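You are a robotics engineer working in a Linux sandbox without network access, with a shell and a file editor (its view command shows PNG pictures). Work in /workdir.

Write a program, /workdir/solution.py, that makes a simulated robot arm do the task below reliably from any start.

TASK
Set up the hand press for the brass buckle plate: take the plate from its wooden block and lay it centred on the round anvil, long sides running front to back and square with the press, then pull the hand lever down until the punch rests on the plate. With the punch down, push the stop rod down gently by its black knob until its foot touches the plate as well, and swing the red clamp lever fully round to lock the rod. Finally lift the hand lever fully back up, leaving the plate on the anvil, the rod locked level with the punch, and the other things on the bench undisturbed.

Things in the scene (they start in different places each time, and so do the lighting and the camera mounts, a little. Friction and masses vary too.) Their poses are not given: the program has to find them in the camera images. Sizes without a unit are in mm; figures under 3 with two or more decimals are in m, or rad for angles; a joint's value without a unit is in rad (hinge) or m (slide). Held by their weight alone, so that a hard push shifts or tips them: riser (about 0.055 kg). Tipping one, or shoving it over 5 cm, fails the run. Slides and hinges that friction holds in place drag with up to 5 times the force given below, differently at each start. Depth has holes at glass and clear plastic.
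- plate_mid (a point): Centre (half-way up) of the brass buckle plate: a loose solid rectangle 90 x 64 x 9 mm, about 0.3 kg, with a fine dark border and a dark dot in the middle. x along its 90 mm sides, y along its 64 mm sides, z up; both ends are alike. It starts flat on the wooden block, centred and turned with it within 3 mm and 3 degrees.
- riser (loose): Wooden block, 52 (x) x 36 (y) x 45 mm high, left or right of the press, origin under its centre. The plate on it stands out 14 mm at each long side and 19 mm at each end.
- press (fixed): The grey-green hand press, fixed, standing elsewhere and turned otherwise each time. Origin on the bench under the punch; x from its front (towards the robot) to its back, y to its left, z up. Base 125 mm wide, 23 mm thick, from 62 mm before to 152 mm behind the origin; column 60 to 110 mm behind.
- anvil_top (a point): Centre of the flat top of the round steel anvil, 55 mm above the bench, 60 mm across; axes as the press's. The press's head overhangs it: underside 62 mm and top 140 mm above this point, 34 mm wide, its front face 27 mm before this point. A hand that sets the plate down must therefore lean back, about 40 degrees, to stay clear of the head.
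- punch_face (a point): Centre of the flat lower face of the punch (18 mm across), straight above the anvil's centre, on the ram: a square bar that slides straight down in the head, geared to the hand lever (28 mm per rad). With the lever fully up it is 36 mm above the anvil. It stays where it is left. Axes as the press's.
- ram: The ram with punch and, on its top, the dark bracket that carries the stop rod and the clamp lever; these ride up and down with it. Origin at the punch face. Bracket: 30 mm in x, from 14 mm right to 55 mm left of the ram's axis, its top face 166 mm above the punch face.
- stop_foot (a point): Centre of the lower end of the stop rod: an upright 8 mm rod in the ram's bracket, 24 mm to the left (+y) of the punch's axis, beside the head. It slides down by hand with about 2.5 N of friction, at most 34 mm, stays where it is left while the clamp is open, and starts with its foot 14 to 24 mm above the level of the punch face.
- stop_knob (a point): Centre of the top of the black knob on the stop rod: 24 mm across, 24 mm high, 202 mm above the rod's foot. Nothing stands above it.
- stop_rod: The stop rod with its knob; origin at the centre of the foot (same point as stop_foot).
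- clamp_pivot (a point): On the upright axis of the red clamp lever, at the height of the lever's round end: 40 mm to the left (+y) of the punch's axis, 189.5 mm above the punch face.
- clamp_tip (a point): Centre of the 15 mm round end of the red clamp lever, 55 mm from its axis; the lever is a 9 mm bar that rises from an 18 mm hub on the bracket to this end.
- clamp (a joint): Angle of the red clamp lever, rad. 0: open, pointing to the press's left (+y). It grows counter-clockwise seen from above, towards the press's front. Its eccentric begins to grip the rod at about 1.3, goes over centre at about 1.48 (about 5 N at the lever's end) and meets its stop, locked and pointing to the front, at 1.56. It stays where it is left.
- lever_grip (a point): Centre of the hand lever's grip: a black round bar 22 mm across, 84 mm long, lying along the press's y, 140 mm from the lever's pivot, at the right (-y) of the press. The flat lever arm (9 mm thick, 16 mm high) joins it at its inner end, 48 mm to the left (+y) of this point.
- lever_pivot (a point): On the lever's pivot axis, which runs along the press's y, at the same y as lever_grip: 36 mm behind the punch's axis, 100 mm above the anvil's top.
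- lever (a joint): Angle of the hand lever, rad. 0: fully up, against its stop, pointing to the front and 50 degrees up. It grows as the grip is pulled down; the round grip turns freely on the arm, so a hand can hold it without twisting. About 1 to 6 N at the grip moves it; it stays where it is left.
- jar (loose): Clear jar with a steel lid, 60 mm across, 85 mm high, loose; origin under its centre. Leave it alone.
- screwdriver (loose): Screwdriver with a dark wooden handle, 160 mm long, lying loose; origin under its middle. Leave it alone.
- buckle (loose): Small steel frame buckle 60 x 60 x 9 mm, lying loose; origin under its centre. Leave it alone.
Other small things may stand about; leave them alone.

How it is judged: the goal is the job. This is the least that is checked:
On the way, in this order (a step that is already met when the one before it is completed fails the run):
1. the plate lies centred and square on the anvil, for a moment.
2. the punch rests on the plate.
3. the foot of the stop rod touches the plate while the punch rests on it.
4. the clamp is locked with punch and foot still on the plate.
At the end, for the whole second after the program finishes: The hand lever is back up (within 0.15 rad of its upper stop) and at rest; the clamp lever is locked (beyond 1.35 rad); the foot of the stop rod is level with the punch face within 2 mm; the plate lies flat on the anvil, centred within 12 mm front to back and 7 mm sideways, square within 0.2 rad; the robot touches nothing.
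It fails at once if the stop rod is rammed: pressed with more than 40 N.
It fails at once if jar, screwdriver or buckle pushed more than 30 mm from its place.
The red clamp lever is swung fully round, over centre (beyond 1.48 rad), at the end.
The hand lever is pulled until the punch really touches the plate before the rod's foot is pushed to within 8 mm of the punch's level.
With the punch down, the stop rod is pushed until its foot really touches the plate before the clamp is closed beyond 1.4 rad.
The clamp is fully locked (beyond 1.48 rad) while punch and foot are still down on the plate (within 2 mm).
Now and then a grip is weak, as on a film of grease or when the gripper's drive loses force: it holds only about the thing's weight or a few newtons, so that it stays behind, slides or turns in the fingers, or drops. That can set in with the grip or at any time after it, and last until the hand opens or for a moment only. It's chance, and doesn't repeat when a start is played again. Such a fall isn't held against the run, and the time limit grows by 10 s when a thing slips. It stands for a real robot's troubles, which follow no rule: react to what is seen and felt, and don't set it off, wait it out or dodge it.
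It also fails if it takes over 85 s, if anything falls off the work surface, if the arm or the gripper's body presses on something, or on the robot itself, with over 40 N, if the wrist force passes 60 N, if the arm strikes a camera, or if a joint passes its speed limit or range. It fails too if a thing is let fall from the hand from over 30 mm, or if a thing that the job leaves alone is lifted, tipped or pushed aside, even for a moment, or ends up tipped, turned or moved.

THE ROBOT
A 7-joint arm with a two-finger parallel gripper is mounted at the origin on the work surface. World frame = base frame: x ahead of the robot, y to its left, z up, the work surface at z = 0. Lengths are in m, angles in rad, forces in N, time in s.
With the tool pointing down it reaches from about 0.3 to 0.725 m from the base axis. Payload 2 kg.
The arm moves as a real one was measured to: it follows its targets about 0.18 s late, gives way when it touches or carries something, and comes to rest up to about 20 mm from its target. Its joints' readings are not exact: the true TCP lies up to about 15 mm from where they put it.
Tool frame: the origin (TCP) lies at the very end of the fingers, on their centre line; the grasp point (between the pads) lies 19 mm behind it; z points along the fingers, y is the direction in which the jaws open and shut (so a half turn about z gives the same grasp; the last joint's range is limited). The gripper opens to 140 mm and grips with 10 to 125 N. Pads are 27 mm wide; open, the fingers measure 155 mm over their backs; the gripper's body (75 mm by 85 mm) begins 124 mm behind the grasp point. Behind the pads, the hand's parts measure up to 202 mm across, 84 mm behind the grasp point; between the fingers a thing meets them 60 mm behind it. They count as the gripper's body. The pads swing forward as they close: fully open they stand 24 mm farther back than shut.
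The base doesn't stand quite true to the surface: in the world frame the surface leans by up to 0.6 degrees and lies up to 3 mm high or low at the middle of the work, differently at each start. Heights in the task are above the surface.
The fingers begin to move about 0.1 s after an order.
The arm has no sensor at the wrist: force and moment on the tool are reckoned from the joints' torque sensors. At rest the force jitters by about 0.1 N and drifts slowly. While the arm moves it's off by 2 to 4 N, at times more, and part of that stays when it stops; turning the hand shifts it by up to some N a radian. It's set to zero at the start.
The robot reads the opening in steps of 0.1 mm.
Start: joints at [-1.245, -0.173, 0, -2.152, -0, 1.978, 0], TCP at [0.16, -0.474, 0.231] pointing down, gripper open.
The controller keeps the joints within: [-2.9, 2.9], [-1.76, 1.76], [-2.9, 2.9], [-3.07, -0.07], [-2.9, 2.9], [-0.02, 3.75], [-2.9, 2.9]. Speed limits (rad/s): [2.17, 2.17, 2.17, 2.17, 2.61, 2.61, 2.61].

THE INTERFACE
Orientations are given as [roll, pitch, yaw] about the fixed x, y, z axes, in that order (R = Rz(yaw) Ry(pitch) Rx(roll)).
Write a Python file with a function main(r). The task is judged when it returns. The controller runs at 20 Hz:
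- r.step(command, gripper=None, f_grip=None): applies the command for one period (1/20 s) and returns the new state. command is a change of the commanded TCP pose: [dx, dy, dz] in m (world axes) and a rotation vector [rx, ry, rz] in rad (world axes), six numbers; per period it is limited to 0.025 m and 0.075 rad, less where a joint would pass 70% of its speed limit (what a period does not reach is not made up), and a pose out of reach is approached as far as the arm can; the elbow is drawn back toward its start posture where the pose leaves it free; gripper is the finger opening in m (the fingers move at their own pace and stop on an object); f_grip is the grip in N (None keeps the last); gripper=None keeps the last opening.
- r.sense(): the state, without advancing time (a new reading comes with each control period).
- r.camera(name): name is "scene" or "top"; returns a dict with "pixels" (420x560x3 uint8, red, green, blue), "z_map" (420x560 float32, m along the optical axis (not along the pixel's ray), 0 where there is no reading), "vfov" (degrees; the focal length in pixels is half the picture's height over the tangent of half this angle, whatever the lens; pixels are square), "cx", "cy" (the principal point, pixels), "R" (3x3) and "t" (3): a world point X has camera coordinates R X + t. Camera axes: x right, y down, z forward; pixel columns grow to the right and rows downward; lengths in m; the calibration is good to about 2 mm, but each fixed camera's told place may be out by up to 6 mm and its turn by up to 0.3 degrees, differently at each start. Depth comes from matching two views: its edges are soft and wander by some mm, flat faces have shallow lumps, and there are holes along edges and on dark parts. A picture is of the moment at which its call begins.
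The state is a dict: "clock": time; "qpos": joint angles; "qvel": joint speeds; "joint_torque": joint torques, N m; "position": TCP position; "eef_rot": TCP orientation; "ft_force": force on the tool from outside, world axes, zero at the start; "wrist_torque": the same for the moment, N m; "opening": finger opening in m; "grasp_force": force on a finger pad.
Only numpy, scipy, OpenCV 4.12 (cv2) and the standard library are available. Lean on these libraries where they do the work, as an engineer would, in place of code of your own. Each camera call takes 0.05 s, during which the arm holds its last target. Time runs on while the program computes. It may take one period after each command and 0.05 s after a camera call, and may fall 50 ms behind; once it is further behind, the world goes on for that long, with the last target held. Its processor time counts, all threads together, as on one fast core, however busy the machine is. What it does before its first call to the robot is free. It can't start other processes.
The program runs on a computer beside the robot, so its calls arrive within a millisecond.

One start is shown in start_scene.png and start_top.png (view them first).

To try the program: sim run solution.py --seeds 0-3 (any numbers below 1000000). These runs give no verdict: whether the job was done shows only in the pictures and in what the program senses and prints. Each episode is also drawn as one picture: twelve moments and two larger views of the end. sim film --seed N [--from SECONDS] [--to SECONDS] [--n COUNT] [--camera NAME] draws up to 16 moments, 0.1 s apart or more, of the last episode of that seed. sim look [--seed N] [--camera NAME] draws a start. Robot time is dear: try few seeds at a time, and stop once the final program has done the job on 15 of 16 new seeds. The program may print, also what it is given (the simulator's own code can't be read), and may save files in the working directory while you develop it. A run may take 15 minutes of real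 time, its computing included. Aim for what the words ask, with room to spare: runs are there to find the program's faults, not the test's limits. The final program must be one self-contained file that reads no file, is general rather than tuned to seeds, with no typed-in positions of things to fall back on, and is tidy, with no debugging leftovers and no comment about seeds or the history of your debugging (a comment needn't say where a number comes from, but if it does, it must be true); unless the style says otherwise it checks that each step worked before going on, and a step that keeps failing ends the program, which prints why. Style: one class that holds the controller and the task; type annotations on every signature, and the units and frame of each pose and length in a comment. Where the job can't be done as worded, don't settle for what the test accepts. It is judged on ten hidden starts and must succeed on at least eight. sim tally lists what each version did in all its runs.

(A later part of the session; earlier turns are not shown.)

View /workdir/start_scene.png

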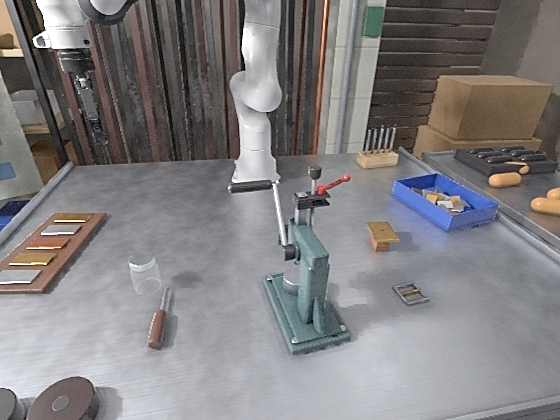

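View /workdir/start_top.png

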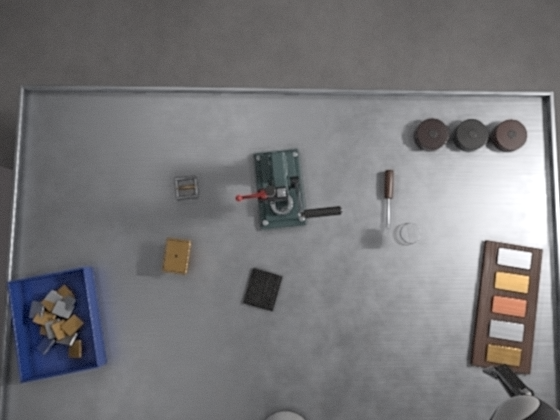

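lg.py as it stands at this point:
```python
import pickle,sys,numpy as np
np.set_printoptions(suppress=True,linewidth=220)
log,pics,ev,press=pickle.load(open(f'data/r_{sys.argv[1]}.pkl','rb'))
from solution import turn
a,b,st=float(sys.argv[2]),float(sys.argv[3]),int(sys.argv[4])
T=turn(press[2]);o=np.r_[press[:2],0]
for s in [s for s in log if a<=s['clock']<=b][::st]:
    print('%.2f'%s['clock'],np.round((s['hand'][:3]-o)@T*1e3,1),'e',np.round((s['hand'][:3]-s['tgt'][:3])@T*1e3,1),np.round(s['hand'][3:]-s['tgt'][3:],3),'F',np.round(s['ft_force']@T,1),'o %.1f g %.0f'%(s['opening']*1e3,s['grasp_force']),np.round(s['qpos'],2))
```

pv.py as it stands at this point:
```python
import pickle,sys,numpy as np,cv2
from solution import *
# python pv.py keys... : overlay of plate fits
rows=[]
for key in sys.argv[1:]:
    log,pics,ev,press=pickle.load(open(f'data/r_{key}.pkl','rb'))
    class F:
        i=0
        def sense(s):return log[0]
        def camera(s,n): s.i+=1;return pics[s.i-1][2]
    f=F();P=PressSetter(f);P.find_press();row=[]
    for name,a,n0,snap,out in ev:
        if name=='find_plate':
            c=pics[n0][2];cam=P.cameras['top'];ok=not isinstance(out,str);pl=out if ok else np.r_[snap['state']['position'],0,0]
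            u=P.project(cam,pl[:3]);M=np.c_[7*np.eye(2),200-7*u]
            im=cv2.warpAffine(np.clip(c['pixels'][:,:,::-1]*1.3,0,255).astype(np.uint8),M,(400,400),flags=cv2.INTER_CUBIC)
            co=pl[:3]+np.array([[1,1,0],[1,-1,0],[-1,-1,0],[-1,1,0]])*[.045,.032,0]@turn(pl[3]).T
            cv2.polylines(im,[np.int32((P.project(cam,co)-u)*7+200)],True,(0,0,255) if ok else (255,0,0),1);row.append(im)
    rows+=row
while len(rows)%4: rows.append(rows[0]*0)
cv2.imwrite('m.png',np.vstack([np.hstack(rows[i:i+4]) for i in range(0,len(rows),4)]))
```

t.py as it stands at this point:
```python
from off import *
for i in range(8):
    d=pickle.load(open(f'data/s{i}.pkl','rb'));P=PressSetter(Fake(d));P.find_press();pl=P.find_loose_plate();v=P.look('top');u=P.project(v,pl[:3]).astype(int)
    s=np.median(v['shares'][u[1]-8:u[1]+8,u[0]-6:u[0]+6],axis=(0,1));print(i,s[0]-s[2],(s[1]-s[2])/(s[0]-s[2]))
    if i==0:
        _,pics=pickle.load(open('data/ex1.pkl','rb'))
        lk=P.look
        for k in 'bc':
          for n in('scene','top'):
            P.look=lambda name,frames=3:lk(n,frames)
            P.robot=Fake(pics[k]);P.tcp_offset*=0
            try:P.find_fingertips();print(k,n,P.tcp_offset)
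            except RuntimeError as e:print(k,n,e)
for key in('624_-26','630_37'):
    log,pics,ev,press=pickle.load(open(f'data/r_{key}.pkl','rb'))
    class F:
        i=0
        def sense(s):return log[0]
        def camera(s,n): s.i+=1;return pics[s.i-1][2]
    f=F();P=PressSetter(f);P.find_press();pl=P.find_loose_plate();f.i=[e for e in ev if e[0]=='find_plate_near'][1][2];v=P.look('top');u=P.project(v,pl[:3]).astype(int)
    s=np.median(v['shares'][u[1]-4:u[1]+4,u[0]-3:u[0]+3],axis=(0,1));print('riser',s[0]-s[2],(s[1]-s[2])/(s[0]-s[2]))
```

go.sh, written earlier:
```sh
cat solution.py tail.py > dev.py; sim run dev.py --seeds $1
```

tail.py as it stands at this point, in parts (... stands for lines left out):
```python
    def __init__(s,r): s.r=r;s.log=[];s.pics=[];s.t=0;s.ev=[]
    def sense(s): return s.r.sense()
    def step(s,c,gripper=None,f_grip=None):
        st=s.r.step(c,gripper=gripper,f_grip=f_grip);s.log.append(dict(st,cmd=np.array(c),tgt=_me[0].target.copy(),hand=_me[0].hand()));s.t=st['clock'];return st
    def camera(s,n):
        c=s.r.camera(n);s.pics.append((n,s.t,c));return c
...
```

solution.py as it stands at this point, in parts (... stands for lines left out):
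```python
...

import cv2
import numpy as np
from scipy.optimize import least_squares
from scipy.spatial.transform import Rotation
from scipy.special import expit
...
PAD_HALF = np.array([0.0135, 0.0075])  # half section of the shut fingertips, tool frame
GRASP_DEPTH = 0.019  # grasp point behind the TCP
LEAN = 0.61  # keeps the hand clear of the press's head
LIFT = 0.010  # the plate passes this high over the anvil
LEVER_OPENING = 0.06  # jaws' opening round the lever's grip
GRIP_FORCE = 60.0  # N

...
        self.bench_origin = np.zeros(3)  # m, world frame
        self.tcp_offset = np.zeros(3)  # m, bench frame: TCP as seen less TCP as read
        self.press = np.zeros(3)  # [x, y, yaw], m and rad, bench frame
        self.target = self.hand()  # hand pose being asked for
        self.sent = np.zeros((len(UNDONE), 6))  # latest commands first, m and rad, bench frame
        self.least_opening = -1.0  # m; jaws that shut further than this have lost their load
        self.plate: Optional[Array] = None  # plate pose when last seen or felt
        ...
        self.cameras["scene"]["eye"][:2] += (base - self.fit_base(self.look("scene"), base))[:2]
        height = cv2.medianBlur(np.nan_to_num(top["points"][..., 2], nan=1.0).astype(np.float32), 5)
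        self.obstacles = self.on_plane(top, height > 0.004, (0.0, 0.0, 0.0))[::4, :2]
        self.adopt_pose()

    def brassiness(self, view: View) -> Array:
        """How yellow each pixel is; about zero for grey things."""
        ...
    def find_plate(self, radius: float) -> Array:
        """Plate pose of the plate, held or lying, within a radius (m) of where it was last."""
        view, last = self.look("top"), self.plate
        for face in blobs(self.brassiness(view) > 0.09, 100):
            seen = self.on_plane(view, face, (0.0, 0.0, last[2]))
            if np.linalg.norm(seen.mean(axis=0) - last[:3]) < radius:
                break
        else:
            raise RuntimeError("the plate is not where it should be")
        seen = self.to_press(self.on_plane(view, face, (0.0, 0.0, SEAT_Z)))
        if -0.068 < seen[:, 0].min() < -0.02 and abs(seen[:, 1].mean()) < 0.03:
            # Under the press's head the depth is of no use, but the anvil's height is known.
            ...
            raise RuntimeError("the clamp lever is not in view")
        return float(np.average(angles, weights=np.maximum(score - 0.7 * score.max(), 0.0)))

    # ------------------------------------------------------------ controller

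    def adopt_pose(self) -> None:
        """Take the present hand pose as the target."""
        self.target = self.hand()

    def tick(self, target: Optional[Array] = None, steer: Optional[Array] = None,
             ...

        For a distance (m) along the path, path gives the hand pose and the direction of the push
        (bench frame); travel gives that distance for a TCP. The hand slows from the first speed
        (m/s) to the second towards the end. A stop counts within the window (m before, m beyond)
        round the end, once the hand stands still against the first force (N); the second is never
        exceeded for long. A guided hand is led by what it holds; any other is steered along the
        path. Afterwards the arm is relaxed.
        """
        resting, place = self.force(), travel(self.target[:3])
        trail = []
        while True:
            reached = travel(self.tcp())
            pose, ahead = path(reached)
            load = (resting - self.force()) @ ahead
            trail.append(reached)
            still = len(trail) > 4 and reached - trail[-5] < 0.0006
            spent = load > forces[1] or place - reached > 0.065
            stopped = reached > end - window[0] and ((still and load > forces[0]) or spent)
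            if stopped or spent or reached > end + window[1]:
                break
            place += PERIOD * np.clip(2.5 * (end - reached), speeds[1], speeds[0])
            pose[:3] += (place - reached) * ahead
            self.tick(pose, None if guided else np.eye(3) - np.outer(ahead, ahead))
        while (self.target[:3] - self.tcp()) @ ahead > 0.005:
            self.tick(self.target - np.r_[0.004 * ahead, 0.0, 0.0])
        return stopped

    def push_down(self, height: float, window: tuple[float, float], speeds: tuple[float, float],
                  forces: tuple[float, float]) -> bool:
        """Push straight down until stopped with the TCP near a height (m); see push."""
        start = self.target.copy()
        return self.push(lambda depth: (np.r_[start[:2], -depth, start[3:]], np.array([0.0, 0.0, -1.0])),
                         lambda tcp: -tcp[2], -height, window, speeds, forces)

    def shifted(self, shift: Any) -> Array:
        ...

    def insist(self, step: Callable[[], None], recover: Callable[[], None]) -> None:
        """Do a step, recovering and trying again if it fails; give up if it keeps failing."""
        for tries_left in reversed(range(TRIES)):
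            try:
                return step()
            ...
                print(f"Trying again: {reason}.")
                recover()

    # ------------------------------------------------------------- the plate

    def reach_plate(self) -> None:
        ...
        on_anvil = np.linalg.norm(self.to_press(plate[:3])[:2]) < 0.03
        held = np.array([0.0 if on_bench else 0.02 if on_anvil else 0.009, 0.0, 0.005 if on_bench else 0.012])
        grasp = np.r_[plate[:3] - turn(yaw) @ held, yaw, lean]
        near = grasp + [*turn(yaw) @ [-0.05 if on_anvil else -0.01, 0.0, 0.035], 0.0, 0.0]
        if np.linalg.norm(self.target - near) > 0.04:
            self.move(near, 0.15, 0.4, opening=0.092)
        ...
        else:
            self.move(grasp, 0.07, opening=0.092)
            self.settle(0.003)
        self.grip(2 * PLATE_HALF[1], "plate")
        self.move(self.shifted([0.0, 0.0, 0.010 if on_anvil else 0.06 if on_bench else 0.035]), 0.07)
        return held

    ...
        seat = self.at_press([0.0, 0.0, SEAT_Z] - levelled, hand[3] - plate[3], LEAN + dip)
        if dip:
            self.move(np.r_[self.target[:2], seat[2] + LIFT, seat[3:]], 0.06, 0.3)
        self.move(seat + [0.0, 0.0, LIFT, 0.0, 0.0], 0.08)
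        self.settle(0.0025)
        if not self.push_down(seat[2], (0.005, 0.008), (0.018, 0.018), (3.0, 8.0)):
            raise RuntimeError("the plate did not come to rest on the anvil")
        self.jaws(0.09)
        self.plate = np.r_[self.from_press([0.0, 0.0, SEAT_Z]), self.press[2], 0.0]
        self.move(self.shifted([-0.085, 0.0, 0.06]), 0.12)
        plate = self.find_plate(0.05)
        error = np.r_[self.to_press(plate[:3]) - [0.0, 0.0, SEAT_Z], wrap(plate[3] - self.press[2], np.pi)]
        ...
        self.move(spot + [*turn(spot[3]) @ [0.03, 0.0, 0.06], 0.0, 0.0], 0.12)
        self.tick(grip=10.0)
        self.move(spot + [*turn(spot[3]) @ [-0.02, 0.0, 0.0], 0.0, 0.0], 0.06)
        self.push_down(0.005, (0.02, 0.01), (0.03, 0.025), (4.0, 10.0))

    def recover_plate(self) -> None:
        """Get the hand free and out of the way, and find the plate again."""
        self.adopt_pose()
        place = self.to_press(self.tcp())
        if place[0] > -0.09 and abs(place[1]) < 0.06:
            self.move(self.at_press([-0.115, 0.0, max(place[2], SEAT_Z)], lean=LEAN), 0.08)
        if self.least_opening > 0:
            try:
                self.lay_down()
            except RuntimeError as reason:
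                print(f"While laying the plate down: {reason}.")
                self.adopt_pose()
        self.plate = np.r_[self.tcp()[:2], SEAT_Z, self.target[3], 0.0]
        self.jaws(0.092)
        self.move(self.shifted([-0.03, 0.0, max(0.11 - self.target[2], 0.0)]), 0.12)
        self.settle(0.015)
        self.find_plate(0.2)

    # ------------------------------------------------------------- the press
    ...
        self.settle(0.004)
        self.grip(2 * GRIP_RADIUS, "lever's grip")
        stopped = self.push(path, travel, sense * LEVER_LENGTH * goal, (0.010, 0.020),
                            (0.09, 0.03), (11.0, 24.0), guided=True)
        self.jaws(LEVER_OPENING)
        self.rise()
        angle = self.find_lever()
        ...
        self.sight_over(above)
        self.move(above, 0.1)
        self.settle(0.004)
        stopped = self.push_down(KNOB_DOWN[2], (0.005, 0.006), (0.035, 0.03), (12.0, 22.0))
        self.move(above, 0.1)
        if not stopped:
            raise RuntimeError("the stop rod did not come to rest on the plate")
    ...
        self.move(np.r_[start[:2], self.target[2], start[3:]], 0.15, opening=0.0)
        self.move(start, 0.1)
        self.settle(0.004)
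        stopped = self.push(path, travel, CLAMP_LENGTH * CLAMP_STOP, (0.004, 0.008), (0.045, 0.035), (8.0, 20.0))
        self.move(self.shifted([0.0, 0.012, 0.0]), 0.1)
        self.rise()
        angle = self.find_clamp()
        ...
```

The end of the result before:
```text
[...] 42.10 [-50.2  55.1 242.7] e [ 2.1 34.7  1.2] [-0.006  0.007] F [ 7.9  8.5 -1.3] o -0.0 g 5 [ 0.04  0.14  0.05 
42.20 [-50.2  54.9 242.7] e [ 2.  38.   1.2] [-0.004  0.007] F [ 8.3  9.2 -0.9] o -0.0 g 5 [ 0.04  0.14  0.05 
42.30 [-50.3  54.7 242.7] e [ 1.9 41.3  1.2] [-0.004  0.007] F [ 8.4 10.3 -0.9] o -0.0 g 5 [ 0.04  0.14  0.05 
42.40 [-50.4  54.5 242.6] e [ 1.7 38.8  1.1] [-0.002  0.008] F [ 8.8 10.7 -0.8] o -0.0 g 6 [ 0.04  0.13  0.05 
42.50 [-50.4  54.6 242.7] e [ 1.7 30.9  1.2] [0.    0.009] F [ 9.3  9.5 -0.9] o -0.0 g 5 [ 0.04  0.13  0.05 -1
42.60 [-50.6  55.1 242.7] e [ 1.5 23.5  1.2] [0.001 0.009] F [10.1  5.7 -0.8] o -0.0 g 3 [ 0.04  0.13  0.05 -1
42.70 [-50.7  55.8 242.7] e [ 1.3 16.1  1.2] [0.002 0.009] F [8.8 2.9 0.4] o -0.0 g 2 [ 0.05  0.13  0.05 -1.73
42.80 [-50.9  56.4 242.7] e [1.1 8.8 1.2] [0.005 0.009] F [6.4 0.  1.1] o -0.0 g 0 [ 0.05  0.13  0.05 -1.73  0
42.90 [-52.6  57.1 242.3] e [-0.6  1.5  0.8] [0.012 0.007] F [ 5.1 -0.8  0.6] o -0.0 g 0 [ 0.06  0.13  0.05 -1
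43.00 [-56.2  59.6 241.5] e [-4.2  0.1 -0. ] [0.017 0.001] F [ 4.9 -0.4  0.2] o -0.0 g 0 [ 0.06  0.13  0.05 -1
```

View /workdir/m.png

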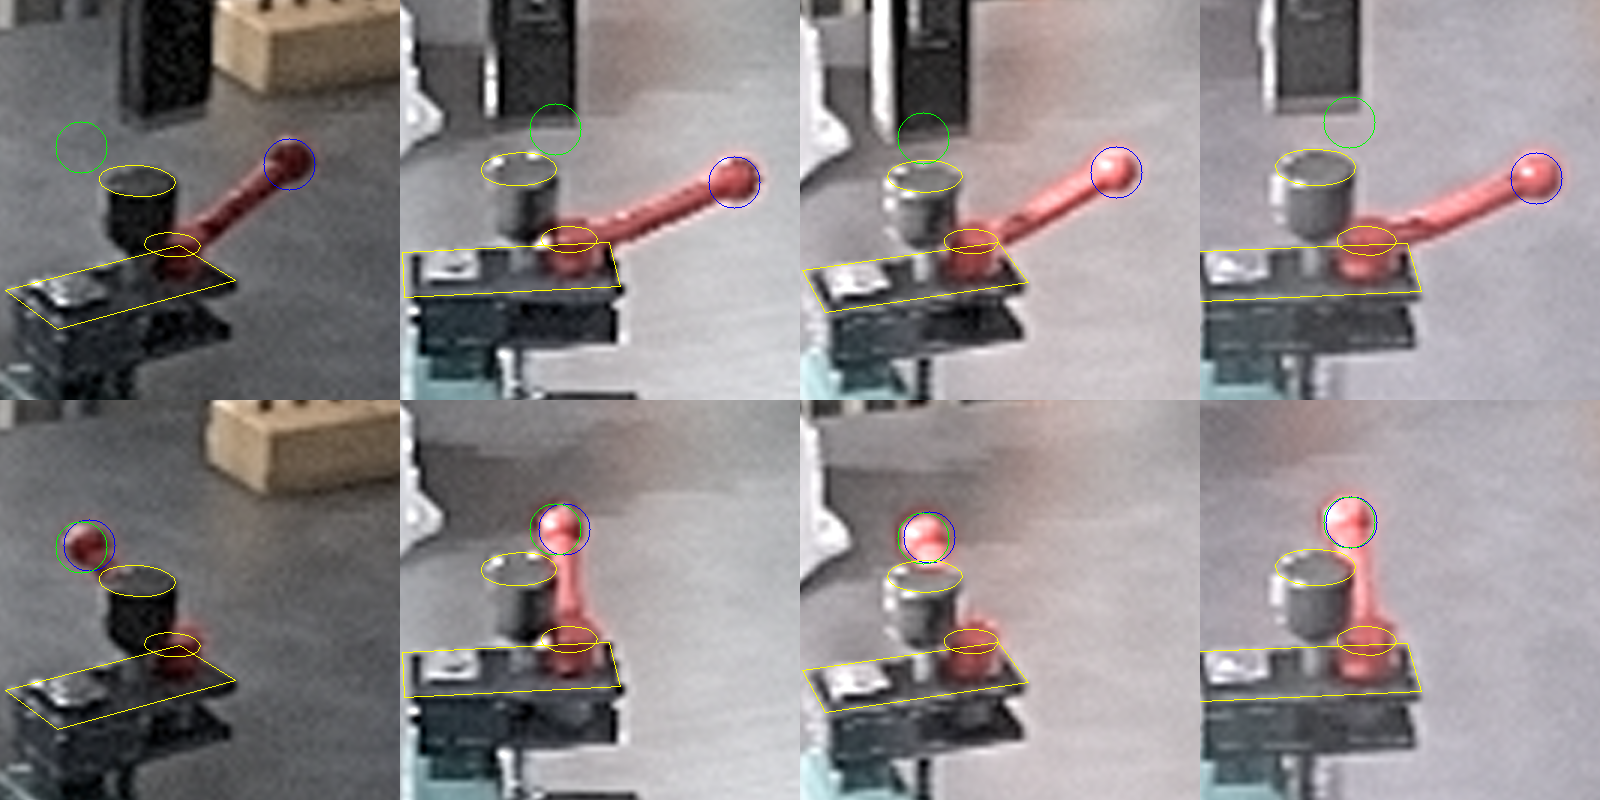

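```bash
cd /workdir; python3 lg.py 607_63 13 18.2 3 ; echo; python3 lg.py 635_6 7 14 5 | cut -c1-110;  python3 pv.py 607_63 605_-25 589_-34 635_6; cat > t.py <<'E'
import pickle,sys,numpy as np,cv2,glob
from solution import *
for fn in glob.glob('data/r_*'):
    log,pics,ev,press=pickle.load(open(fn,'rb'))
    class F:
        i=0
        def sense(s):return log[0]
        def camera(s,n): s.i+=1;return pics[s.i-1][2]
    f=F();P=PressSetter(f);P.find_press();f.i=[e for e in ev if e[0]=='find_clamp'][1][2];view=P.look('scene',2);o=[]
    for cap,dz,sg,th in((1,0,2,.7),(.06,0,2,.7),(.06,.003,1.5,.6),(.04,.003,1.5,.6),(.04,.005,1,.5)):
        redness = cv2.GaussianBlur(np.minimum(view["shares"][..., 0] - view["shares"][..., 1],cap), (0, 0), sg)
        angles = np.arange(-0.2, 2.0, 0.005)
        tips = CLAMP_PIVOT +[0,0,dz]+ CLAMP_LENGTH * np.c_[-np.sin(angles), np.cos(angles), 0 * angles]
        pixels = P.project(view, P.from_press(tips)).astype(np.float32)
        score = cv2.remap(redness, pixels[None], None, cv2.INTER_LINEAR)[0]
        o.append(np.average(angles, weights=np.maximum(score - th * score.max(), 0.0)))
    print(fn,np.round(o,3))
E
python3 t.py
```

View /workdir/m.png

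```text
13.23 [-113.     2.1   61.2] e [ 1.   2.1 -0.8] [0.001 0.002] F [-0.4  5.5  0.4] o 60.7 g 62 [-0.55 -0.15  0.75 -2.68  1.91  3.03 -1.87]
13.38 [-112.9   -1.    61.3] e [-0.7  2.  -0.6] [0. 0.] F [-0.3  5.7  0.3] o 60.7 g 62 [-0.54 -0.15  0.75 -2.68  1.91  3.03 -1.87]
13.53 [-112.1   -2.    62.1] e [-8.   0.8  0.3] [0.    0.001] F [-0.5  5.5  0.4] o 60.7 g 62 [-0.53 -0.14  0.74 -2.67  1.92  3.04 -1.88]
13.68 [-106.5   -2.7   64. ] e [-15.6  -0.4   2.5] [0.003 0.004] F [-0.4  5.7 -0.4] o 60.7 g 62 [-0.53 -0.12  0.73 -2.65  1.93  3.06 -1.89]
13.83 [-94.9  -2.3  66. ] e [-20.4  -0.4   4.9] [0.005 0.008] F [ 0.4  5.9 -1.5] o 60.7 g 62 [-0.51 -0.07  0.72 -2.6   1.93  3.09 -1.91]
13.98 [-79.   -1.4  66.5] e [-22.5   0.    5.7] [0.002 0.01 ] F [-0.1  6.2 -1.1] o 60.7 g 62 [-0.48 -0.02  0.69 -2.55  1.93  3.13 -1.93]
14.13 [-61.4  -0.7  64.6] e [-22.2   0.1   4.2] [-0.006  0.009] F [-0.1  6.2 -1. ] o 60.7 g 62 [-0.43  0.05  0.65 -2.49  1.9   3.16 -1.93]
14.28 [-43.6  -1.9  60.4] e [-19.5  -1.4   0.4] [0.013 0.003] F [-0.2  6.  -1.1] o 60.7 g 62 [-0.39  0.11  0.6  -2.44  1.82  3.18 -1.88]
14.43 [-27.5  -2.9  55.9] e [-14.4  -2.7  -3.9] [ 0.011 -0.005] F [-0.1  5.6 -2.1] o 60.7 g 62 [-0.34  0.16  0.57 -2.41  1.72  3.2  -1.78]
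14.58 [-15.2  -1.2  53.4] e [-7.1 -1.2 -6.2] [ 0.003 -0.01 ] F [ 0.3  6.1 -1.9] o 60.7 g 62 [-0.3   0.18  0.53 -2.39  1.65  3.21 -1.7 ]
14.73 [-8.5  1.2 53.6] e [-0.5  1.2 -6.1] [ 0.    -0.009] F [-0.   6.4 -1.1] o 60.7 g 62 [-0.26  0.19  0.5  -2.38  1.64  3.21 -1.68]
14.88 [-6.5  1.1 54.5] e [ 1.5  1.1 -5.2] [-0.    -0.007] F [ 0.3  6.5 -1.4] o 60.7 g 62 [-0.22  0.19  0.46 -2.37  1.64  3.21 -1.68]
15.03 [-6.4 -1.2 54.1] e [ 1.6 -1.2 -5.6] [ 0.002 -0.008] F [ 0.   6.1 -1.3] o 60.7 g 62 [-0.18  0.19  0.42 -2.37  1.64  3.21 -1.68]
15.18 [-6.9 -3.7 53.3] e [ 1.1 -3.7 -6.4] [ 0.004 -0.01 ] F [-0.2  5.6 -1.4] o 60.7 g 62 [-0.15  0.19  0.39 -2.37  1.64  3.21 -1.68]
15.33 [-6.9 -5.2 53.7] e [ 1.1 -5.2 -6. ] [ 0.008 -0.01 ] F [-0.3  5.7 -2. ] o 60.7 g 62 [-0.13  0.18  0.36 -2.37  1.64  3.21 -1.68]
15.48 [-5.9 -5.8 56.3] e [ 2.1 -5.8 -3.4] [ 0.009 -0.007] F [-0.1  5.3 -1.4] o 60.7 g 62 [-0.1   0.18  0.34 -2.37  1.64  3.21 -1.68]
15.63 [-4.1 -4.5 59.4] e [ 3.9 -4.5 -0.3] [ 0.007 -0.001] F [-0.5  5.  -2.1] o 60.7 g 62 [-0.08  0.17  0.31 -2.37  1.65  3.2  -1.67]
15.78 [-2.7 -2.8 61.3] e [ 5.3 -2.8  1.7] [0.003 0.004] F [-0.7  5.5 -2.1] o 60.7 g 62 [-0.06  0.17  0.29 -2.37  1.65  3.19 -1.67]
15.93 [-3.2 -2.3 61.3] e [ 4.8 -2.3  1.6] [0.001 0.004] F [-1.   5.6 -1.8] o 60.7 g 62 [-0.04  0.16  0.27 -2.38  1.65  3.18 -1.67]
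16.08 [-5.4 -1.8 60.1] e [ 2.6 -1.8  0.5] [0.    0.001] F [-1.1  5.1 -1.5] o 60.7 g 62 [-0.02  0.16  0.25 -2.38  1.65  3.17 -1.67]
16.23 [-7.2 -1.1 59.4] e [ 0.8 -1.1 -0.2] [ 0. -0.] F [-1.3  5.1 -1.3] o 60.7 g 62 [-0.    0.16  0.23 -2.39  1.65  3.17 -1.67]
16.38 [-7.9 -0.4 59.5] e [ 0.1 -0.4  0.8] [ 0.001 -0.001] F [-1.   5.  -1.3] o 60.7 g 62 [ 0.01  0.15  0.22 -2.39  1.65  3.17 -1.67]
16.53 [-8.5  0.2 59.4] e [-0.5  0.2  3.4] [-0.009 -0.   ] F [-1.   5.5 -1.3] o 60.7 g 62 [ 0.03  0.15  0.2  -2.39  1.67  3.16 -1.67]
16.68 [-10.    1.4  58.1] e [-1.9  1.4  4.7] [-0.026 -0.001] F [-1.2  5.5 -0.7] o 60.7 g 62 [ 0.05  0.15  0.19 -2.39  1.69  3.16 -1.68]
16.83 [-11.8   2.2  56.3] e [-3.8  2.2  5.7] [-0.022 -0.001] F [-1.4  5.4 -0.9] o 60.7 g 62 [ 0.06  0.15  0.17 -2.39  1.72  3.16 -1.71]
16.98 [-13.6   1.8  54.7] e [-5.6  1.8  6.8] [-0.013 -0.001] F [-1.5  5.3 -0.6] o 60.7 g 62 [ 0.08  0.15  0.15 -2.39  1.74  3.15 -1.74]
17.13 [-15.    1.4  53.5] e [-7.   1.4  8.2] [-0.006 -0.001] F [-1.7  5.6 -0.4] o 60.7 g 62 [ 0.1   0.15  0.12 -2.39  1.76  3.15 -1.77]
17.28 [-14.2   1.3  52.6] e [-6.2  1.3 10.1] [-0.002  0.001] F [-1.1  5.7 -0.2] o 60.7 g 62 [ 0.12  0.16  0.1  -2.38  1.78  3.14 -1.79]
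17.43 [-11.2   1.2  51.7] e [-3.1  1.2 11.9] [0.    0.004] F [-1.6  5.8  1.8] o 60.7 g 62 [ 0.14  0.17  0.08 -2.37  1.8   3.14 -1.81]
17.58 [-7.6  0.5 51.5] e [ 0.4  0.5 14.3] [0.001 0.007] F [-0.9  5.8  2.1] o 60.7 g 62 [ 0.16  0.18  0.06 -2.36  1.81  3.14 -1.82]
17.73 [-5.5 -0.3 51.5] e [ 2.5 -0.3  2.4] [0.004 0.008] F [-1.5  6.5 -1.8] o 60.7 g 62 [ 0.18  0.18  0.04 -2.35  1.8   3.14 -1.82]
17.88 [-1.8 -1.9 54. ] e [ 6.2 -1.9  4.8] [0.014 0.008] F [-0.   6.4  2.8] o 83.1 g 0 [ 0.18  0.18  0.04 -2.35  1.74  3.14 -1.76]
18.03 [ 0.2 -2.  56.3] e [ 8.2 -2.   7.2] [0.016 0.01 ] F [-0.6  6.6  2.2] o 90.0 g 0 [ 0.19  0.18  0.03 -2.35  1.74  3.14 -1.75]
18.18 [ 0.4 -2.2 56.8] e [15.1 -2.1  2.9] [0.017 0.01 ] F [-0.4  6.5  2.3] o 90.0 g 0 [ 0.2   0.18  0.02 -2.35  1.74  3.14 -1.75]

7.00 [ -47.7 -319.    41.6] e [-0.  -0.6 -0.1] [ 0.    -0.001] F [ 3.4 -2.  -0.8] o 60.7 g 64 [-0.47  0.18  0.
7.25 [ -46.8 -320.3   42.3] e [ 0.9 -1.9 -7. ] [0. 0.] F [ 2.7 -0.3  1.2] o 60.7 g 64 [-0.47  0.18  0.01 -2.37
7.50 [ -45.2 -322.3   43.9] e [  2.5  -3.9 -29.2] [ 0.017 -0.013] F [ 3.  -0.2 -4.4] o 60.7 g 64 [-0.46  0.18 
7.75 [ -41.7 -322.7   58.3] e [  6.7  -6.  -18.5] [ 0.006 -0.01 ] F [ 3.3  0.4 -4.9] o 60.2 g 63 [-0.46  0.14 
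8.00 [ -46.4 -321.2   72.6] e [  6.  -14.1  -4.5] [-0.001 -0.002] F [ 3.7  1.2 -4.4] o 60.2 g 63 [-0.46  0.1  
8.25 [ -53.9 -312.4   76.4] e [  5.7 -22.   -1.1] [-0.005 -0.002] F [ 3.8  1.4 -4. ] o 60.2 g 63 [-0.44  0.07 
8.50 [ -60.2 -291.5   75. ] e [  9.  -23.8  -3.1] [-0.003 -0.008] F [ 2.9  0.8 -4.3] o 60.2 g 63 [-0.42  0.04 
8.75 [ -67.8 -263.    76.5] e [ 13.  -22.6  -2.4] [-0.03  -0.005] F [ 3.3 -1.1 -4.5] o 60.2 g 63 [-0.39 -0.   
9.00 [ -81.  -233.2   79. ] e [ 12.7 -23.2  -0.7] [-0.031 -0.003] F [ 3.5 -0.6 -4. ] o 60.2 g 63 [-0.34 -0.05 
9.25 [ -96.8 -202.2   80.3] e [ 10.6 -24.5  -0.3] [-0.022 -0.002] F [ 2.9  0.  -2.7] o 60.2 g 63 [-0.3  -0.1  
9.50 [-111.7 -169.    81.3] e [  9.5 -24.   -0.2] [-0.017 -0.002] F [ 2.8 -0.5 -2.9] o 60.2 g 63 [-0.26 -0.14 
9.75 [-125.9 -135.    82.2] e [  8.8 -21.7  -0.1] [-0.015 -0.002] F [ 3.9 -0.5 -3.7] o 60.2 g 63 [-0.25 -0.18 
10.00 [-140.  -101.8   83. ] e [  7.3 -18.   -0.1] [-0.006 -0.002] F [ 3.5 -0.3 -4. ] o 60.2 g 63 [-0.25 -0.21
10.25 [-153.5  -69.8   84. ] e [  4.8 -12.    0.1] [ 0.017 -0.002] F [ 2.7  0.4 -3.5] o 60.2 g 63 [-0.26 -0.24
10.50 [-164.9  -44.9   85. ] e [ 2.3 -8.   0.6] [ 0.006 -0.002] F [ 2.4 -0.5 -2.3] o 60.2 g 63 [-0.27 -0.27  0
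10.75 [-174.2  -24.9   85.4] e [-0.9 -2.5  0.6] [-0.007 -0.001] F [ 2.   0.4 -3.9] o 60.2 g 63 [-0.29 -0.29  0
11.00 [-179.9  -12.4   85.8] e [-3.7  3.2  0.8] [-0.011  0.001] F [ 2.6  0.9 -3.6] o 60.2 g 63 [-0.31 -0.31  0
11.25 [-180.5  -10.4   86.7] e [-7.1  4.1  2.8] [0.003 0.002] F [ 2.5  1.8 -2.9] o 60.2 g 63 [-0.34 -0.32  0.7
11.50 [-177.5  -21.4   84. ] e [-18.8 -10.5   5.5] [ 0.036 -0.001] F [ 1.9  0.5 -3.1] o 60.2 g 63 [-0.48 -0.32
11.75 [-163.4  -17.7   82.5] e [-24.9 -11.7  11.5] [0.047 0.008] F [ 3.2  0.6 -3.3] o 60.2 g 63 [-0.72 -0.32  
12.00 [-143.    -7.2   77.7] e [-22.   -5.5  13.1] [0.042 0.011] F [ 3.5  0.4 -3.7] o 60.2 g 63 [-1.   -0.32  
12.25 [-128.7    1.4   68.6] e [-14.7   1.4   6.6] [-0.004 -0.003] F [ 4.   1.8 -4.4] o 60.2 g 63 [-1.17 -0.34
12.50 [-121.9    4.3   68.4] e [-7.9  4.3  6.4] [-0.017 -0.   ] F [ 3.4  1.4 -3.1] o 60.2 g 63 [-1.19 -0.41  1
12.75 [-119.1    5.4   65.2] e [-5.1  5.4  3.2] [-0.003  0.003] F [ 2.8  1.3 -3.4] o 60.2 g 63 [-1.23 -0.51  1
13.00 [-114.7   -1.1   63.5] e [-0.7 -1.1  1.5] [0.004 0.006] F [ 2.8  0.6 -3. ] o 60.2 g 63 [-1.25 -0.57  1.6
13.40 [-112.    -6.7   63.3] e [ 2.  -0.8  1.3] [0.004 0.006] F [ 2.7  0.8 -2.6] o 60.2 g 63 [-1.25 -0.62  1.6
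13.65 [-111.7   -6.1   62.7] e [ 2.2 -0.1 -2.3] [-0.022 -0.067] F [ 3.4  1.5 -2.3] o 60.2 g 63 [-1.25 -0.65  1
13.90 [-116.1   -4.3   58.3] e [-2.5  1.6 -8.6] [-0.042 -0.058] F [ 2.4  1.2 -4.1] o 60.2 g 63 [-1.21 -0.77  1
data/r_630_37.pkl [1.567 1.597 1.608 1.576 1.396]
data/r_607_63.pkl [1.501 1.501 1.528 1.533 1.397]
data/r_605_-25.pkl [1.503 1.529 1.537 1.526 1.516]
data/r_624_-26.pkl [1.527 1.539 1.543 1.534 1.535]
data/r_635_6.pkl [1.542 1.577 1.584 1.587 1.591]
data/r_589_-34.pkl [1.524 1.537 1.55  1.466 1.429]
```

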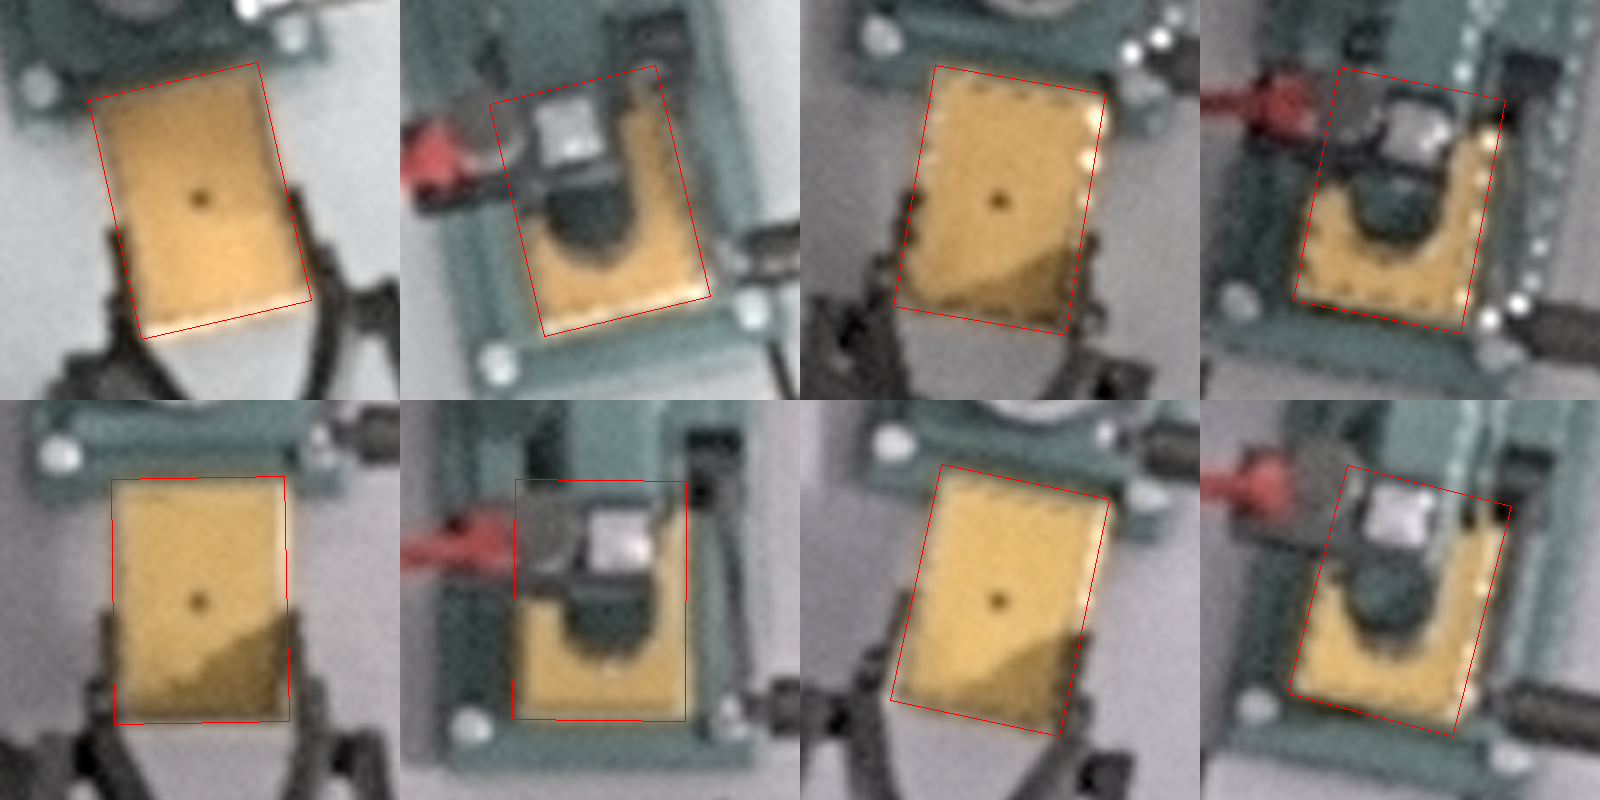

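```bash
cd /workdir; python3 - <<'E'
s=open('solution.py').read()
def rep(a,b):
    global s
    assert s.count(a)==1,(s.count(a),a); s=s.replace(a,b)
def between(a,b,new):
    global s
    i=s.index(a);j=s.index(b,i) if b else len(s);s=s[:i]+new+s[j:]
rep("LIFT = 0.010","LIFT = 0.013");rep("TRIES = 3","TRIES = 4")
between("        redness = cv2.Gauss","    # ------------------------------------------------------------ controller",'''        redness = np.minimum(view["shares"][..., 0] - view["shares"][..., 1], 0.06)
        angles = np.arange(-0.2, 2.0, 0.005)
        # The ball's upper half stands clear of the bar.
        tips = CLAMP_PIVOT + [0.0, 0.0, 0.003] + CLAMP_LENGTH * np.c_[-np.sin(angles), np.cos(angles), 0 * angles]
        pixels = self.project(view, self.from_press(tips)).astype(np.float32)
        score = cv2.remap(cv2.GaussianBlur(redness, (0, 0), 1.5), pixels[None], None, cv2.INTER_LINEAR)[0]
        if score.max() < 0.035:
            raise RuntimeError("the clamp lever is not in view")
        runs, _ = label(score > 0.6 * score.max())
        return float(np.average(angles, weights=(runs == runs[score.argmax()]) * (score - 0.6 * score.max())))

''')
rep("from scipy.optimize","from scipy.ndimage import label\nfrom scipy.optimize")
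between("        for face in blobs(self.brassiness(view) > 0.09, 100):","        seen = self.to_press(",'''        faces = blobs(self.brassiness(view) > 0.09, 130)
        ranges = [np.linalg.norm(self.on_plane(view, face, (0.0, 0.0, last[2])).mean(axis=0) - last[:3])
                  for face in faces]
        if min(ranges, default=np.inf) > radius:
            raise RuntimeError("the plate is not where it should be")
        face = faces[int(np.argmin(ranges))]
''')
between("        (m/s) to the second towards","    def push_down",'''        (m/s) to the second towards the end. A stop counts within the window (m before, m beyond)
        round the end, once the hand stands still while the load rises by the first force (N); the
        push ends in any case at the second. A guided hand is led by what it holds; any other is
        steered along the path.
        """
        resting, place = self.force(), travel(self.target[:3])
        trail = []
        while True:
            reached = travel(self.tcp())
            pose, ahead = path(reached)
            load = (resting - self.force()) @ ahead
            trail.append((reached, load))
            still = len(trail) > 4 and reached - trail[-5][0] < 0.0006
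            rise = load - min(then for where, then in trail if where > reached - 0.005)
            spent = load > forces[1] or place - reached > 0.1
            stopped = reached > end - window[0] and ((still and rise > forces[0]) or spent)
            if stopped or spent or reached > end + window[1]:
                return stopped
            place += PERIOD * np.clip(2.5 * (end - reached), speeds[1], speeds[0])
            pose[:3] += (place - reached) * ahead
            self.tick(pose, None if guided else np.eye(3) - np.outer(ahead, ahead))

    def relax(self) -> None:
        """Draw the target back to the blocked hand, so that it does not spring when freed."""
        lead = self.target[:3] - self.tcp()
        length = np.linalg.norm(lead)
        for _ in range(int(length / 0.004) - 1):
            self.tick(self.target - np.r_[0.004 * lead / length, 0.0, 0.0])

''')
between("        for tries_left in","    # ------------------------------------------------------------- the plate",'''        for attempt in range(TRIES):
            try:
                if attempt:
                    recover()
                return step()
            except RuntimeError as reason:
                if attempt == TRIES - 1:
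                    raise
                print(f"Trying again: {reason}.")

''')
between("        near = grasp +","        self.grip(2 * PLATE_HALF","""        over = grasp + [*turn(yaw) @ [-0.06 if on_anvil else -0.016, 0.0, 0.0], 0.0, 0.0]
        over[2] = self.target[2]
        self.move(over, 0.15, 0.4, opening=PLATE_OPENING)
        if on_bench:
            # The pads reach only the plate's edge, so feel for the bench and close along it.
            self.move(grasp + [0.0, 0.0, 0.016, 0.0, 0.0], 0.1)
            self.settle(0.004)
            found = self.push_down(grasp[2] - 0.004, (0.012, 0.012), (0.03, 0.025), (4.0, 9.0))
            self.relax()
            if not found:
                raise RuntimeError("the fingers did not find the bench beside the plate")
        else:
            self.move(grasp, 0.07)
            self.settle(0.003)
""")
rep("[0.0, 0.0, 0.010 if on_anvil else 0.06 if on_bench else 0.035]","[0.0, 0.0, LIFT if on_anvil else 0.06 if on_bench else 0.035]")
rep("self.move(seat + [0.0, 0.0, LIFT, 0.0, 0.0], 0.08)","self.move(seat + [0.0, 0.0, LIFT, 0.0, 0.0], 0.06)")
rep('''(0.018, 0.018), (3.0, 8.0)):
            raise RuntimeError("the plate did not come to rest on the anvil")
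        self.jaws(0.09)
''','''(0.02, 0.02), (3.5, 9.0)):
            raise RuntimeError("the plate did not come to rest on the anvil")
        for _ in range(20):
            if np.all(np.abs((self.tcp() - seat[:3]) @ turn(seat[3]))[:2] < [0.004, 0.002]):
                break
            self.tick(steer=np.diag([1.0, 1.0, 0.0]))
        self.jaws(PLATE_OPENING)
''')
rep("self.move(self.shifted([-0.085, 0.0, 0.06]), 0.12)","self.move(self.at_press([-0.095, 0.0, 0.11], lean=LEAN), 0.12)")
rep("        self.adopt_pose()\n        place = self.to_press","        self.relax()\n        place = self.to_press")
rep('''            try:
                self.lay_down()
            except RuntimeError as reason:
                print(f"While laying the plate down: {reason}.")
                self.adopt_pose()
''','''            self.lay_down()
''')
rep("(0.03, 0.025), (4.0, 10.0))\n","(0.03, 0.025), (4.0, 10.0))\n        self.relax()\n")
rep("self.jaws(0.092)","self.jaws(PLATE_OPENING)")
rep("self.find_plate(0.2)","self.find_plate(0.45)")
rep("LEVER_OPENING = 0.06 ","PLATE_OPENING = 0.092  # jaws' opening round the plate\nLEVER_OPENING = 0.06 ")
rep('''        self.adopt_pose()
        if self.state["opening"] > 0.005''','''        self.relax()
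        if self.state["opening"] > 0.005''')
rep("(11.0, 24.0), guided=True)\n","(8.0, 30.0), guided=True)\n        self.relax()\n")
rep("(12.0, 22.0))\n","(8.0, 24.0))\n        self.relax()\n")
rep("(0.045, 0.035), (8.0, 20.0))\n","(0.045, 0.035), (9.0, 28.0))\n        self.relax()\n")
between("    def adopt_pose","    def tick","")
rep("        self.adopt_pose()\n","        self.target = self.hand()\n")
open('solution.py','w').write(s)
t=open('tail.py').read()
t=t.replace("        st=s.r.step(c,","""        gripper=s.fault(gripper)
        st=s.r.step(c,""").replace("    def sense(s)","""    g=.14;n=0;done=False
    def fault(s,g):
        if g is not None:s.g=g
        P=_me[0];k='%.0f'%(P.press[0]*200)+'_%.0f'%(P.press[1]*50)
        F=[f for xy,f in FAULTS if np.hypot(*(P.press[:2]*1e3-xy))<4]
        if not F: return g
        cond,op,n=F[0]
        if not s.done and cond(P,P.to_press(P.tcp())): s.done=True;s.n=n;print('[%.1f] INJECT'%s.t)
        if s.n>0: s.n-=1;return op
        return s.g
    def sense(s)""")
open('tail.py','w').write(t)
E
cat > faults.py <<'E'
FAULTS=[((605,-25),(lambda P,p:P.least_opening>.04 and p[1]>-.17,.075,6)),
((613,-20),(lambda P,p:P.least_opening>.04 and abs(p[1])<.02 and p[0]>-.12,.075,6)),
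((620,48),(lambda P,p:P.least_opening>.04 and p[1]>-.25,.0637,5)),
((589,-34),(lambda P,p:0<P.least_opening<.04 and p[2]<.19,.03,14))]
E
echo 'cat solution.py ${2:-nofaults.py} tail.py > dev.py; sim run dev.py --seeds $1' > go.sh; echo 'FAULTS=[]' > nofaults.py; bash go.sh 2,3,6,7 faults.py
```

```text
seed 2: stopped at 58.37 s: the program stopped with an error, or used up its computing time (58.37 s, 0.17 s of it while the program computed)
  peaks (forces smoothed over 0.04 s; joint_speed as a share of its limit): {'wrist_N': 16.08, 'joint_speed': 0.63}
  printed:
    Traceback (most recent call last):
      File "/workdir/dev.py", line 833, in main
        _pk.dump((rec.log,rec.pics,rec.ev,_me[0].press),open('data/r_%s.pkl'%k,'wb'))
        ~~~~~~~~^^^^^^^^^^^^^^^^^^^^^^^^^^^^^^^^^^^^^^^^^^^^^^^^^^^^^^^^^^^^^^^^^^^^^
    OSError: [Errno 27] File too large
    [0.0] find_press [ 0.605 -0.025 -0.175]
    [0.0] find_new_plate [ 0.497 -0.303  0.054 -0.291 -0.   ]
    [4.7] find_fingertips [ 0.5  4.4 -8.3]
    [7.2] pick_plate [0.009 0.    0.012]
    [8.8] INJECT
    Trying again: the load has slipped out of the fingers.
    [11.0] find_plate (array([-113.7, -124.3,    7.9]), array([  43.1,  -43.3, -109. ]), 0.177, 0.044)
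    [11.0] recover_plate [-0.32 -0.55  0.45 -3.02  1.45  3.07 -1.15]
    [15.6] push (np.True_, 'off-end mm 1.6')
    [16.9] pick_plate [0.    0.    0.005]
    [20.2] find_plate (array([-98.4,  -3.3,  79. ]), array([ 6.7, -5.7,  7. ]), -0.011, 0.038)
    [23.9] push (np.True_, 'off-end mm 3.2')
    [25.2] find_plate (array([ 1.5, -3. , 64. ]), array([ 78.1, -11.8, -34.5]), -0.018, -0.0)
    [25.2] seat_plate [-1.16 -0.8   1.44 -2.71  1.73  2.68 -0.97]
    [30.1] find_fingertips [ 1.6  5.7 -5.9]
    [30.1] find_lever -0.007
    [34.8] push (np.True_, 'off-end mm -0.6')
    [36.5] find_lever 0.964
    [36.5] swing_lever [-0.26 -0.23  0.04 -1.94  0.01  1.73  1.53]
    [38.4] find_fingertips [-0.1  3.  -5.3]
    [41.5] push (np.True_, 'off-end mm -2.0')
    [42.1] set_rod [-0.05  0.14  0.04 -1.64  0.01  1.8   1.74]
    [42.1] find_clamp 0.103
    [47.6] push (np.True_, 'off-end mm 2.1')
    [49.1] find_clamp 1.54
    [49.1] lock_clamp [ 0.05 -0.01  0.01 -1.71  0.    1.71  0.21]
    [49.1] find_lever 0.96
    [56.0] push (np.True_, 'off-end mm 1.1')
    [57.6] find_lever -0.006
    [57.6] swing_lever [-0.18 -0.06 -0.02 -1.75  0.    1.71  1.55]
    qmin [-1.6  -0.84 -0.26 -3.02 -0.01  1.6  -2.59] qmax [ 0.06  0.29  1.76 -1.41  2.51  3.24  1.98]
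    file 605_-25
seed 3: stopped at 56.30 s: the program stopped with an error, or used up its computing time (56.3 s, 0.05 s of it while the program computed)
  peaks (forces smoothed over 0.04 s; joint_speed as a share of its limit): {'wrist_N': 13.99, 'joint_speed': 0.6}
  printed:
    Traceback (most recent call last):
      File "/workdir/dev.py", line 833, in main
        _pk.dump((rec.log,rec.pics,rec.ev,_me[0].press),open('data/r_%s.pkl'%k,'wb'))
        ~~~~~~~~^^^^^^^^^^^^^^^^^^^^^^^^^^^^^^^^^^^^^^^^^^^^^^^^^^^^^^^^^^^^^^^^^^^^^
    OSError: [Errno 27] File too large
    [0.0] find_press [ 0.589 -0.034  0.045]
    [0.0] find_new_plate [ 0.53  -0.326  0.052 -0.278 -0.   ]
    [4.9] find_fingertips [-4.8 -0.4  0.7]
    [7.2] pick_plate [0.009 0.    0.012]
    [12.2] find_plate (array([-103. ,   -1. ,   77.6]), array([10.1, -2.9, 13.4]), 0.024, 0.008)
    [16.6] push (np.True_, 'off-end mm 1.8')
    [17.9] find_plate (array([-1.7,  0.6, 64. ]), array([ 84.5,  -3.3, -38.3]), -0.034, -0.0)
    [17.9] seat_plate [-1.13 -0.71  1.24 -2.79  1.78  2.59 -1.41]
    [22.9] find_fingertips [-3.9  4.9  2.5]
    [22.9] find_lever -0.004
    [26.5] INJECT
    [28.1] push (np.False_, 'off-end mm 21.3')
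    [29.8] find_lever 0.875
    [29.8] swing_lever !! the hand lever was left at 0.87 rad, not against its stop
    Trying again: the hand lever was left at 0.87 rad, not against its stop.
    [30.4] find_lever 0.879
    [33.7] push (np.True_, 'off-end mm 0.9')
    [35.5] find_lever 0.963
    [35.5] swing_lever [-0.28 -0.2   0.02 -1.91  0.01  1.74  1.26]
    [37.3] find_fingertips [-5.   2.9  0.5]
    [39.9] push (np.True_, 'off-end mm -0.7')
    [40.5] set_rod [-0.06  0.07  0.04 -1.72 -0.01  1.82  1.51]
    [40.5] find_clamp 0.144
    [45.9] push (np.True_, 'off-end mm 1.6')
    [47.4] find_clamp 1.547
    [47.4] lock_clamp [ 0.05 -0.11 -0.01 -1.83 -0.01  1.74 -0.01]
    [47.4] find_lever 0.965
    [54.0] push (np.True_, 'off-end mm 0.1')
    [55.5] find_lever -0.003
    [55.5] swing_lever [-0.22 -0.04 -0.01 -1.74 -0.    1.72  1.3 ]
    qmin [-1.65 -0.75 -0.16 -2.82 -0.01  1.64 -2.03] qmax [ 0.06  0.21  1.75 -1.52  2.23  3.18  1.73]
    file 589_-34
seed 6: stopped at 61.87 s: the program stopped with an error, or used up its computing time (61.87 s, 0.07 s of it while the program computed)
  peaks (forces smoothed over 0.04 s; joint_speed as a share of its limit): {'wrist_N': 33.84, 'joint_speed': 0.73}
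  printed:
    Traceback (most recent call last):
      File "/workdir/dev.py", line 833, in main
        _pk.dump((rec.log,rec.pics,rec.ev,_me[0].press),open('data/r_%s.pkl'%k,'wb'))
        ~~~~~~~~^^^^^^^^^^^^^^^^^^^^^^^^^^^^^^^^^^^^^^^^^^^^^^^^^^^^^^^^^^^^^^^^^^^^^
    OSError: [Errno 27] File too large
    [0.0] find_press [ 0.612 -0.019 -0.047]
    [0.0] find_new_plate [ 0.559  0.3    0.053 -0.176 -0.   ]
    [7.0] find_fingertips [-8.6 -5.4 -7.3]
    [9.8] pick_plate [0.009 0.    0.012]
    [14.5] INJECT
    Trying again: the load has slipped out of the fingers.
    [16.9] find_plate (array([-110.5,   -2.2,    8.4]), array([  29.2,   -5.4, -101. ]), 0.111, 0.039)
    [16.9] recover_plate [ 0.58 -0.51 -0.86 -2.87 -1.52  2.92  1.18]
    [20.8] push (np.True_, 'off-end mm 4.4')
    [22.0] pick_plate [0.    0.    0.005]
    [23.6] find_plate (array([-106.1,    5.1,   76.6]), array([2.4, 4.8, 7.1]), -0.026, 0.055)
    [27.2] push (np.True_, 'off-end mm 1.8')
    [28.5] find_plate (array([ 0.9,  0.1, 64. ]), array([ 78.2,   4.1, -36.9]), 0.032, -0.0)
    [28.5] seat_plate [ 1.17 -0.72 -1.37 -2.68 -1.71  2.62  1.23]
    [33.4] find_fingertips [-6.3  7.2 -2.7]
    [33.4] find_lever -0.003
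    [38.3] push (np.True_, 'off-end mm 0.2')
    [40.0] find_lever 0.958
    [40.0] swing_lever [-0.15 -0.13 -0.05 -1.83 -0.01  1.71  1.42]
    [41.9] find_fingertips [-7.5  5.4 -4.3]
    [45.0] push (np.True_, 'off-end mm -0.5')
    [45.6] set_rod [-0.02  0.2   0.03 -1.55 -0.01  1.76  1.63]
    [45.6] find_clamp 0.008
    [51.2] push (np.True_, 'off-end mm 1.4')
    [52.8] find_clamp 1.543
    [52.8] lock_clamp [ 0.05  0.03  0.02 -1.64 -0.01  1.68  0.11]
    [52.8] find_lever 0.957
    [59.6] push (np.True_, 'off-end mm 1.4')
    [61.1] find_lever -0.003
    [61.1] swing_lever [-0.17  0.04 -0.02 -1.61 -0.    1.66  1.43]
    qmin [-1.25 -0.87 -1.78 -2.87 -2.21  1.48 -0.  ] qmax [ 1.62  0.35  0.49 -1.32  0.08  3.22  1.96]
    file 612_-19
seed 7: stopped at 58.53 s: the program stopped with an error, or used up its computing time (58.53 s, 0.12 s of it while the program computed)
  peaks (forces smoothed over 0.04 s; joint_speed as a share of its limit): {'wrist_N': 14.4, 'joint_speed': 0.59}
  printed:
    Traceback (most recent call last):
      File "/workdir/dev.py", line 833, in main
        _pk.dump((rec.log,rec.pics,rec.ev,_me[0].press),open('data/r_%s.pkl'%k,'wb'))
        ~~~~~~~~^^^^^^^^^^^^^^^^^^^^^^^^^^^^^^^^^^^^^^^^^^^^^^^^^^^^^^^^^^^^^^^^^^^^^
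    OSError: [Errno 27] File too large
    [0.0] find_press [ 0.62   0.048 -0.133]
    [0.0] find_new_plate [ 0.535 -0.309  0.053  0.266 -0.   ]
    [4.5] find_fingertips [-4.1  3.1 -5.7]
    [7.4] pick_plate [0.009 0.    0.012]
    Trying again: the load has slipped out of the fingers.
    [9.5] find_plate (array([ -34.7, -375.8,   53.5]), array([ 35.5,  -6. , -56.6]), 0.486, 0.011)
    [9.5] recover_plate [-0.81  0.07  0.04 -2.34  0.99  2.49 -1.82]
    [12.8] pick_plate [0.009 0.    0.012]
    [14.7] INJECT
    [18.8] find_plate (array([-106.9,   -8.3,   75.7]), array([ 6.5, -6.6,  9.7]), -0.031, 0.068)
    [22.7] push (np.True_, 'off-end mm 1.3')
    [25.0] find_plate (array([ 0.8,  0.6, 64. ]), array([ 91. ,  -6.6, -41.2]), -0.089, -0.0)
    [25.0] seat_plate [-1.03 -0.85  1.47 -2.68  1.63  2.7  -0.74]
    [29.8] find_fingertips [-6.6  4.2 -4.2]
    [29.8] find_lever -0.012
    [34.7] push (np.True_, 'off-end mm -0.5')
    [36.4] find_lever 0.959
    [36.4] swing_lever [-0.12 -0.19  0.04 -1.9   0.01  1.73  1.62]
    [38.6] find_fingertips [-4.6  4.8 -5. ]
    [41.6] push (np.True_, 'off-end mm -1.4')
    [42.2] set_rod [ 0.07  0.2   0.03 -1.55  0.    1.78  1.81]
    [42.2] find_clamp 0.187
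    [47.7] push (np.True_, 'off-end mm 1.5')
    [49.2] find_clamp 1.591
    [49.2] lock_clamp [ 0.15  0.06  0.03 -1.61  0.    1.69  0.3 ]
    [49.2] find_lever 0.957
    [56.2] push (np.True_, 'off-end mm 4.5')
    [57.8] find_lever -0.014
    [57.8] swing_lever [-0.05 -0.02 -0.03 -1.7   0.01  1.7   1.63]
    qmin [-1.52 -0.91 -0.14 -2.82 -0.01  1.57 -1.99] qmax [ 0.18  0.36  1.8  -1.29  2.03  3.15  1.96]
    file 620_48
seed 2 drawn, picture: /workdir/pics/film_21_2.png
seed 3 drawn, picture: /workdir/pics/film_21_3.png
seed 6 drawn, picture: /workdir/pics/film_21_6.png
seed 7 drawn, picture: /workdir/pics/film_21_7.png
4 run
```

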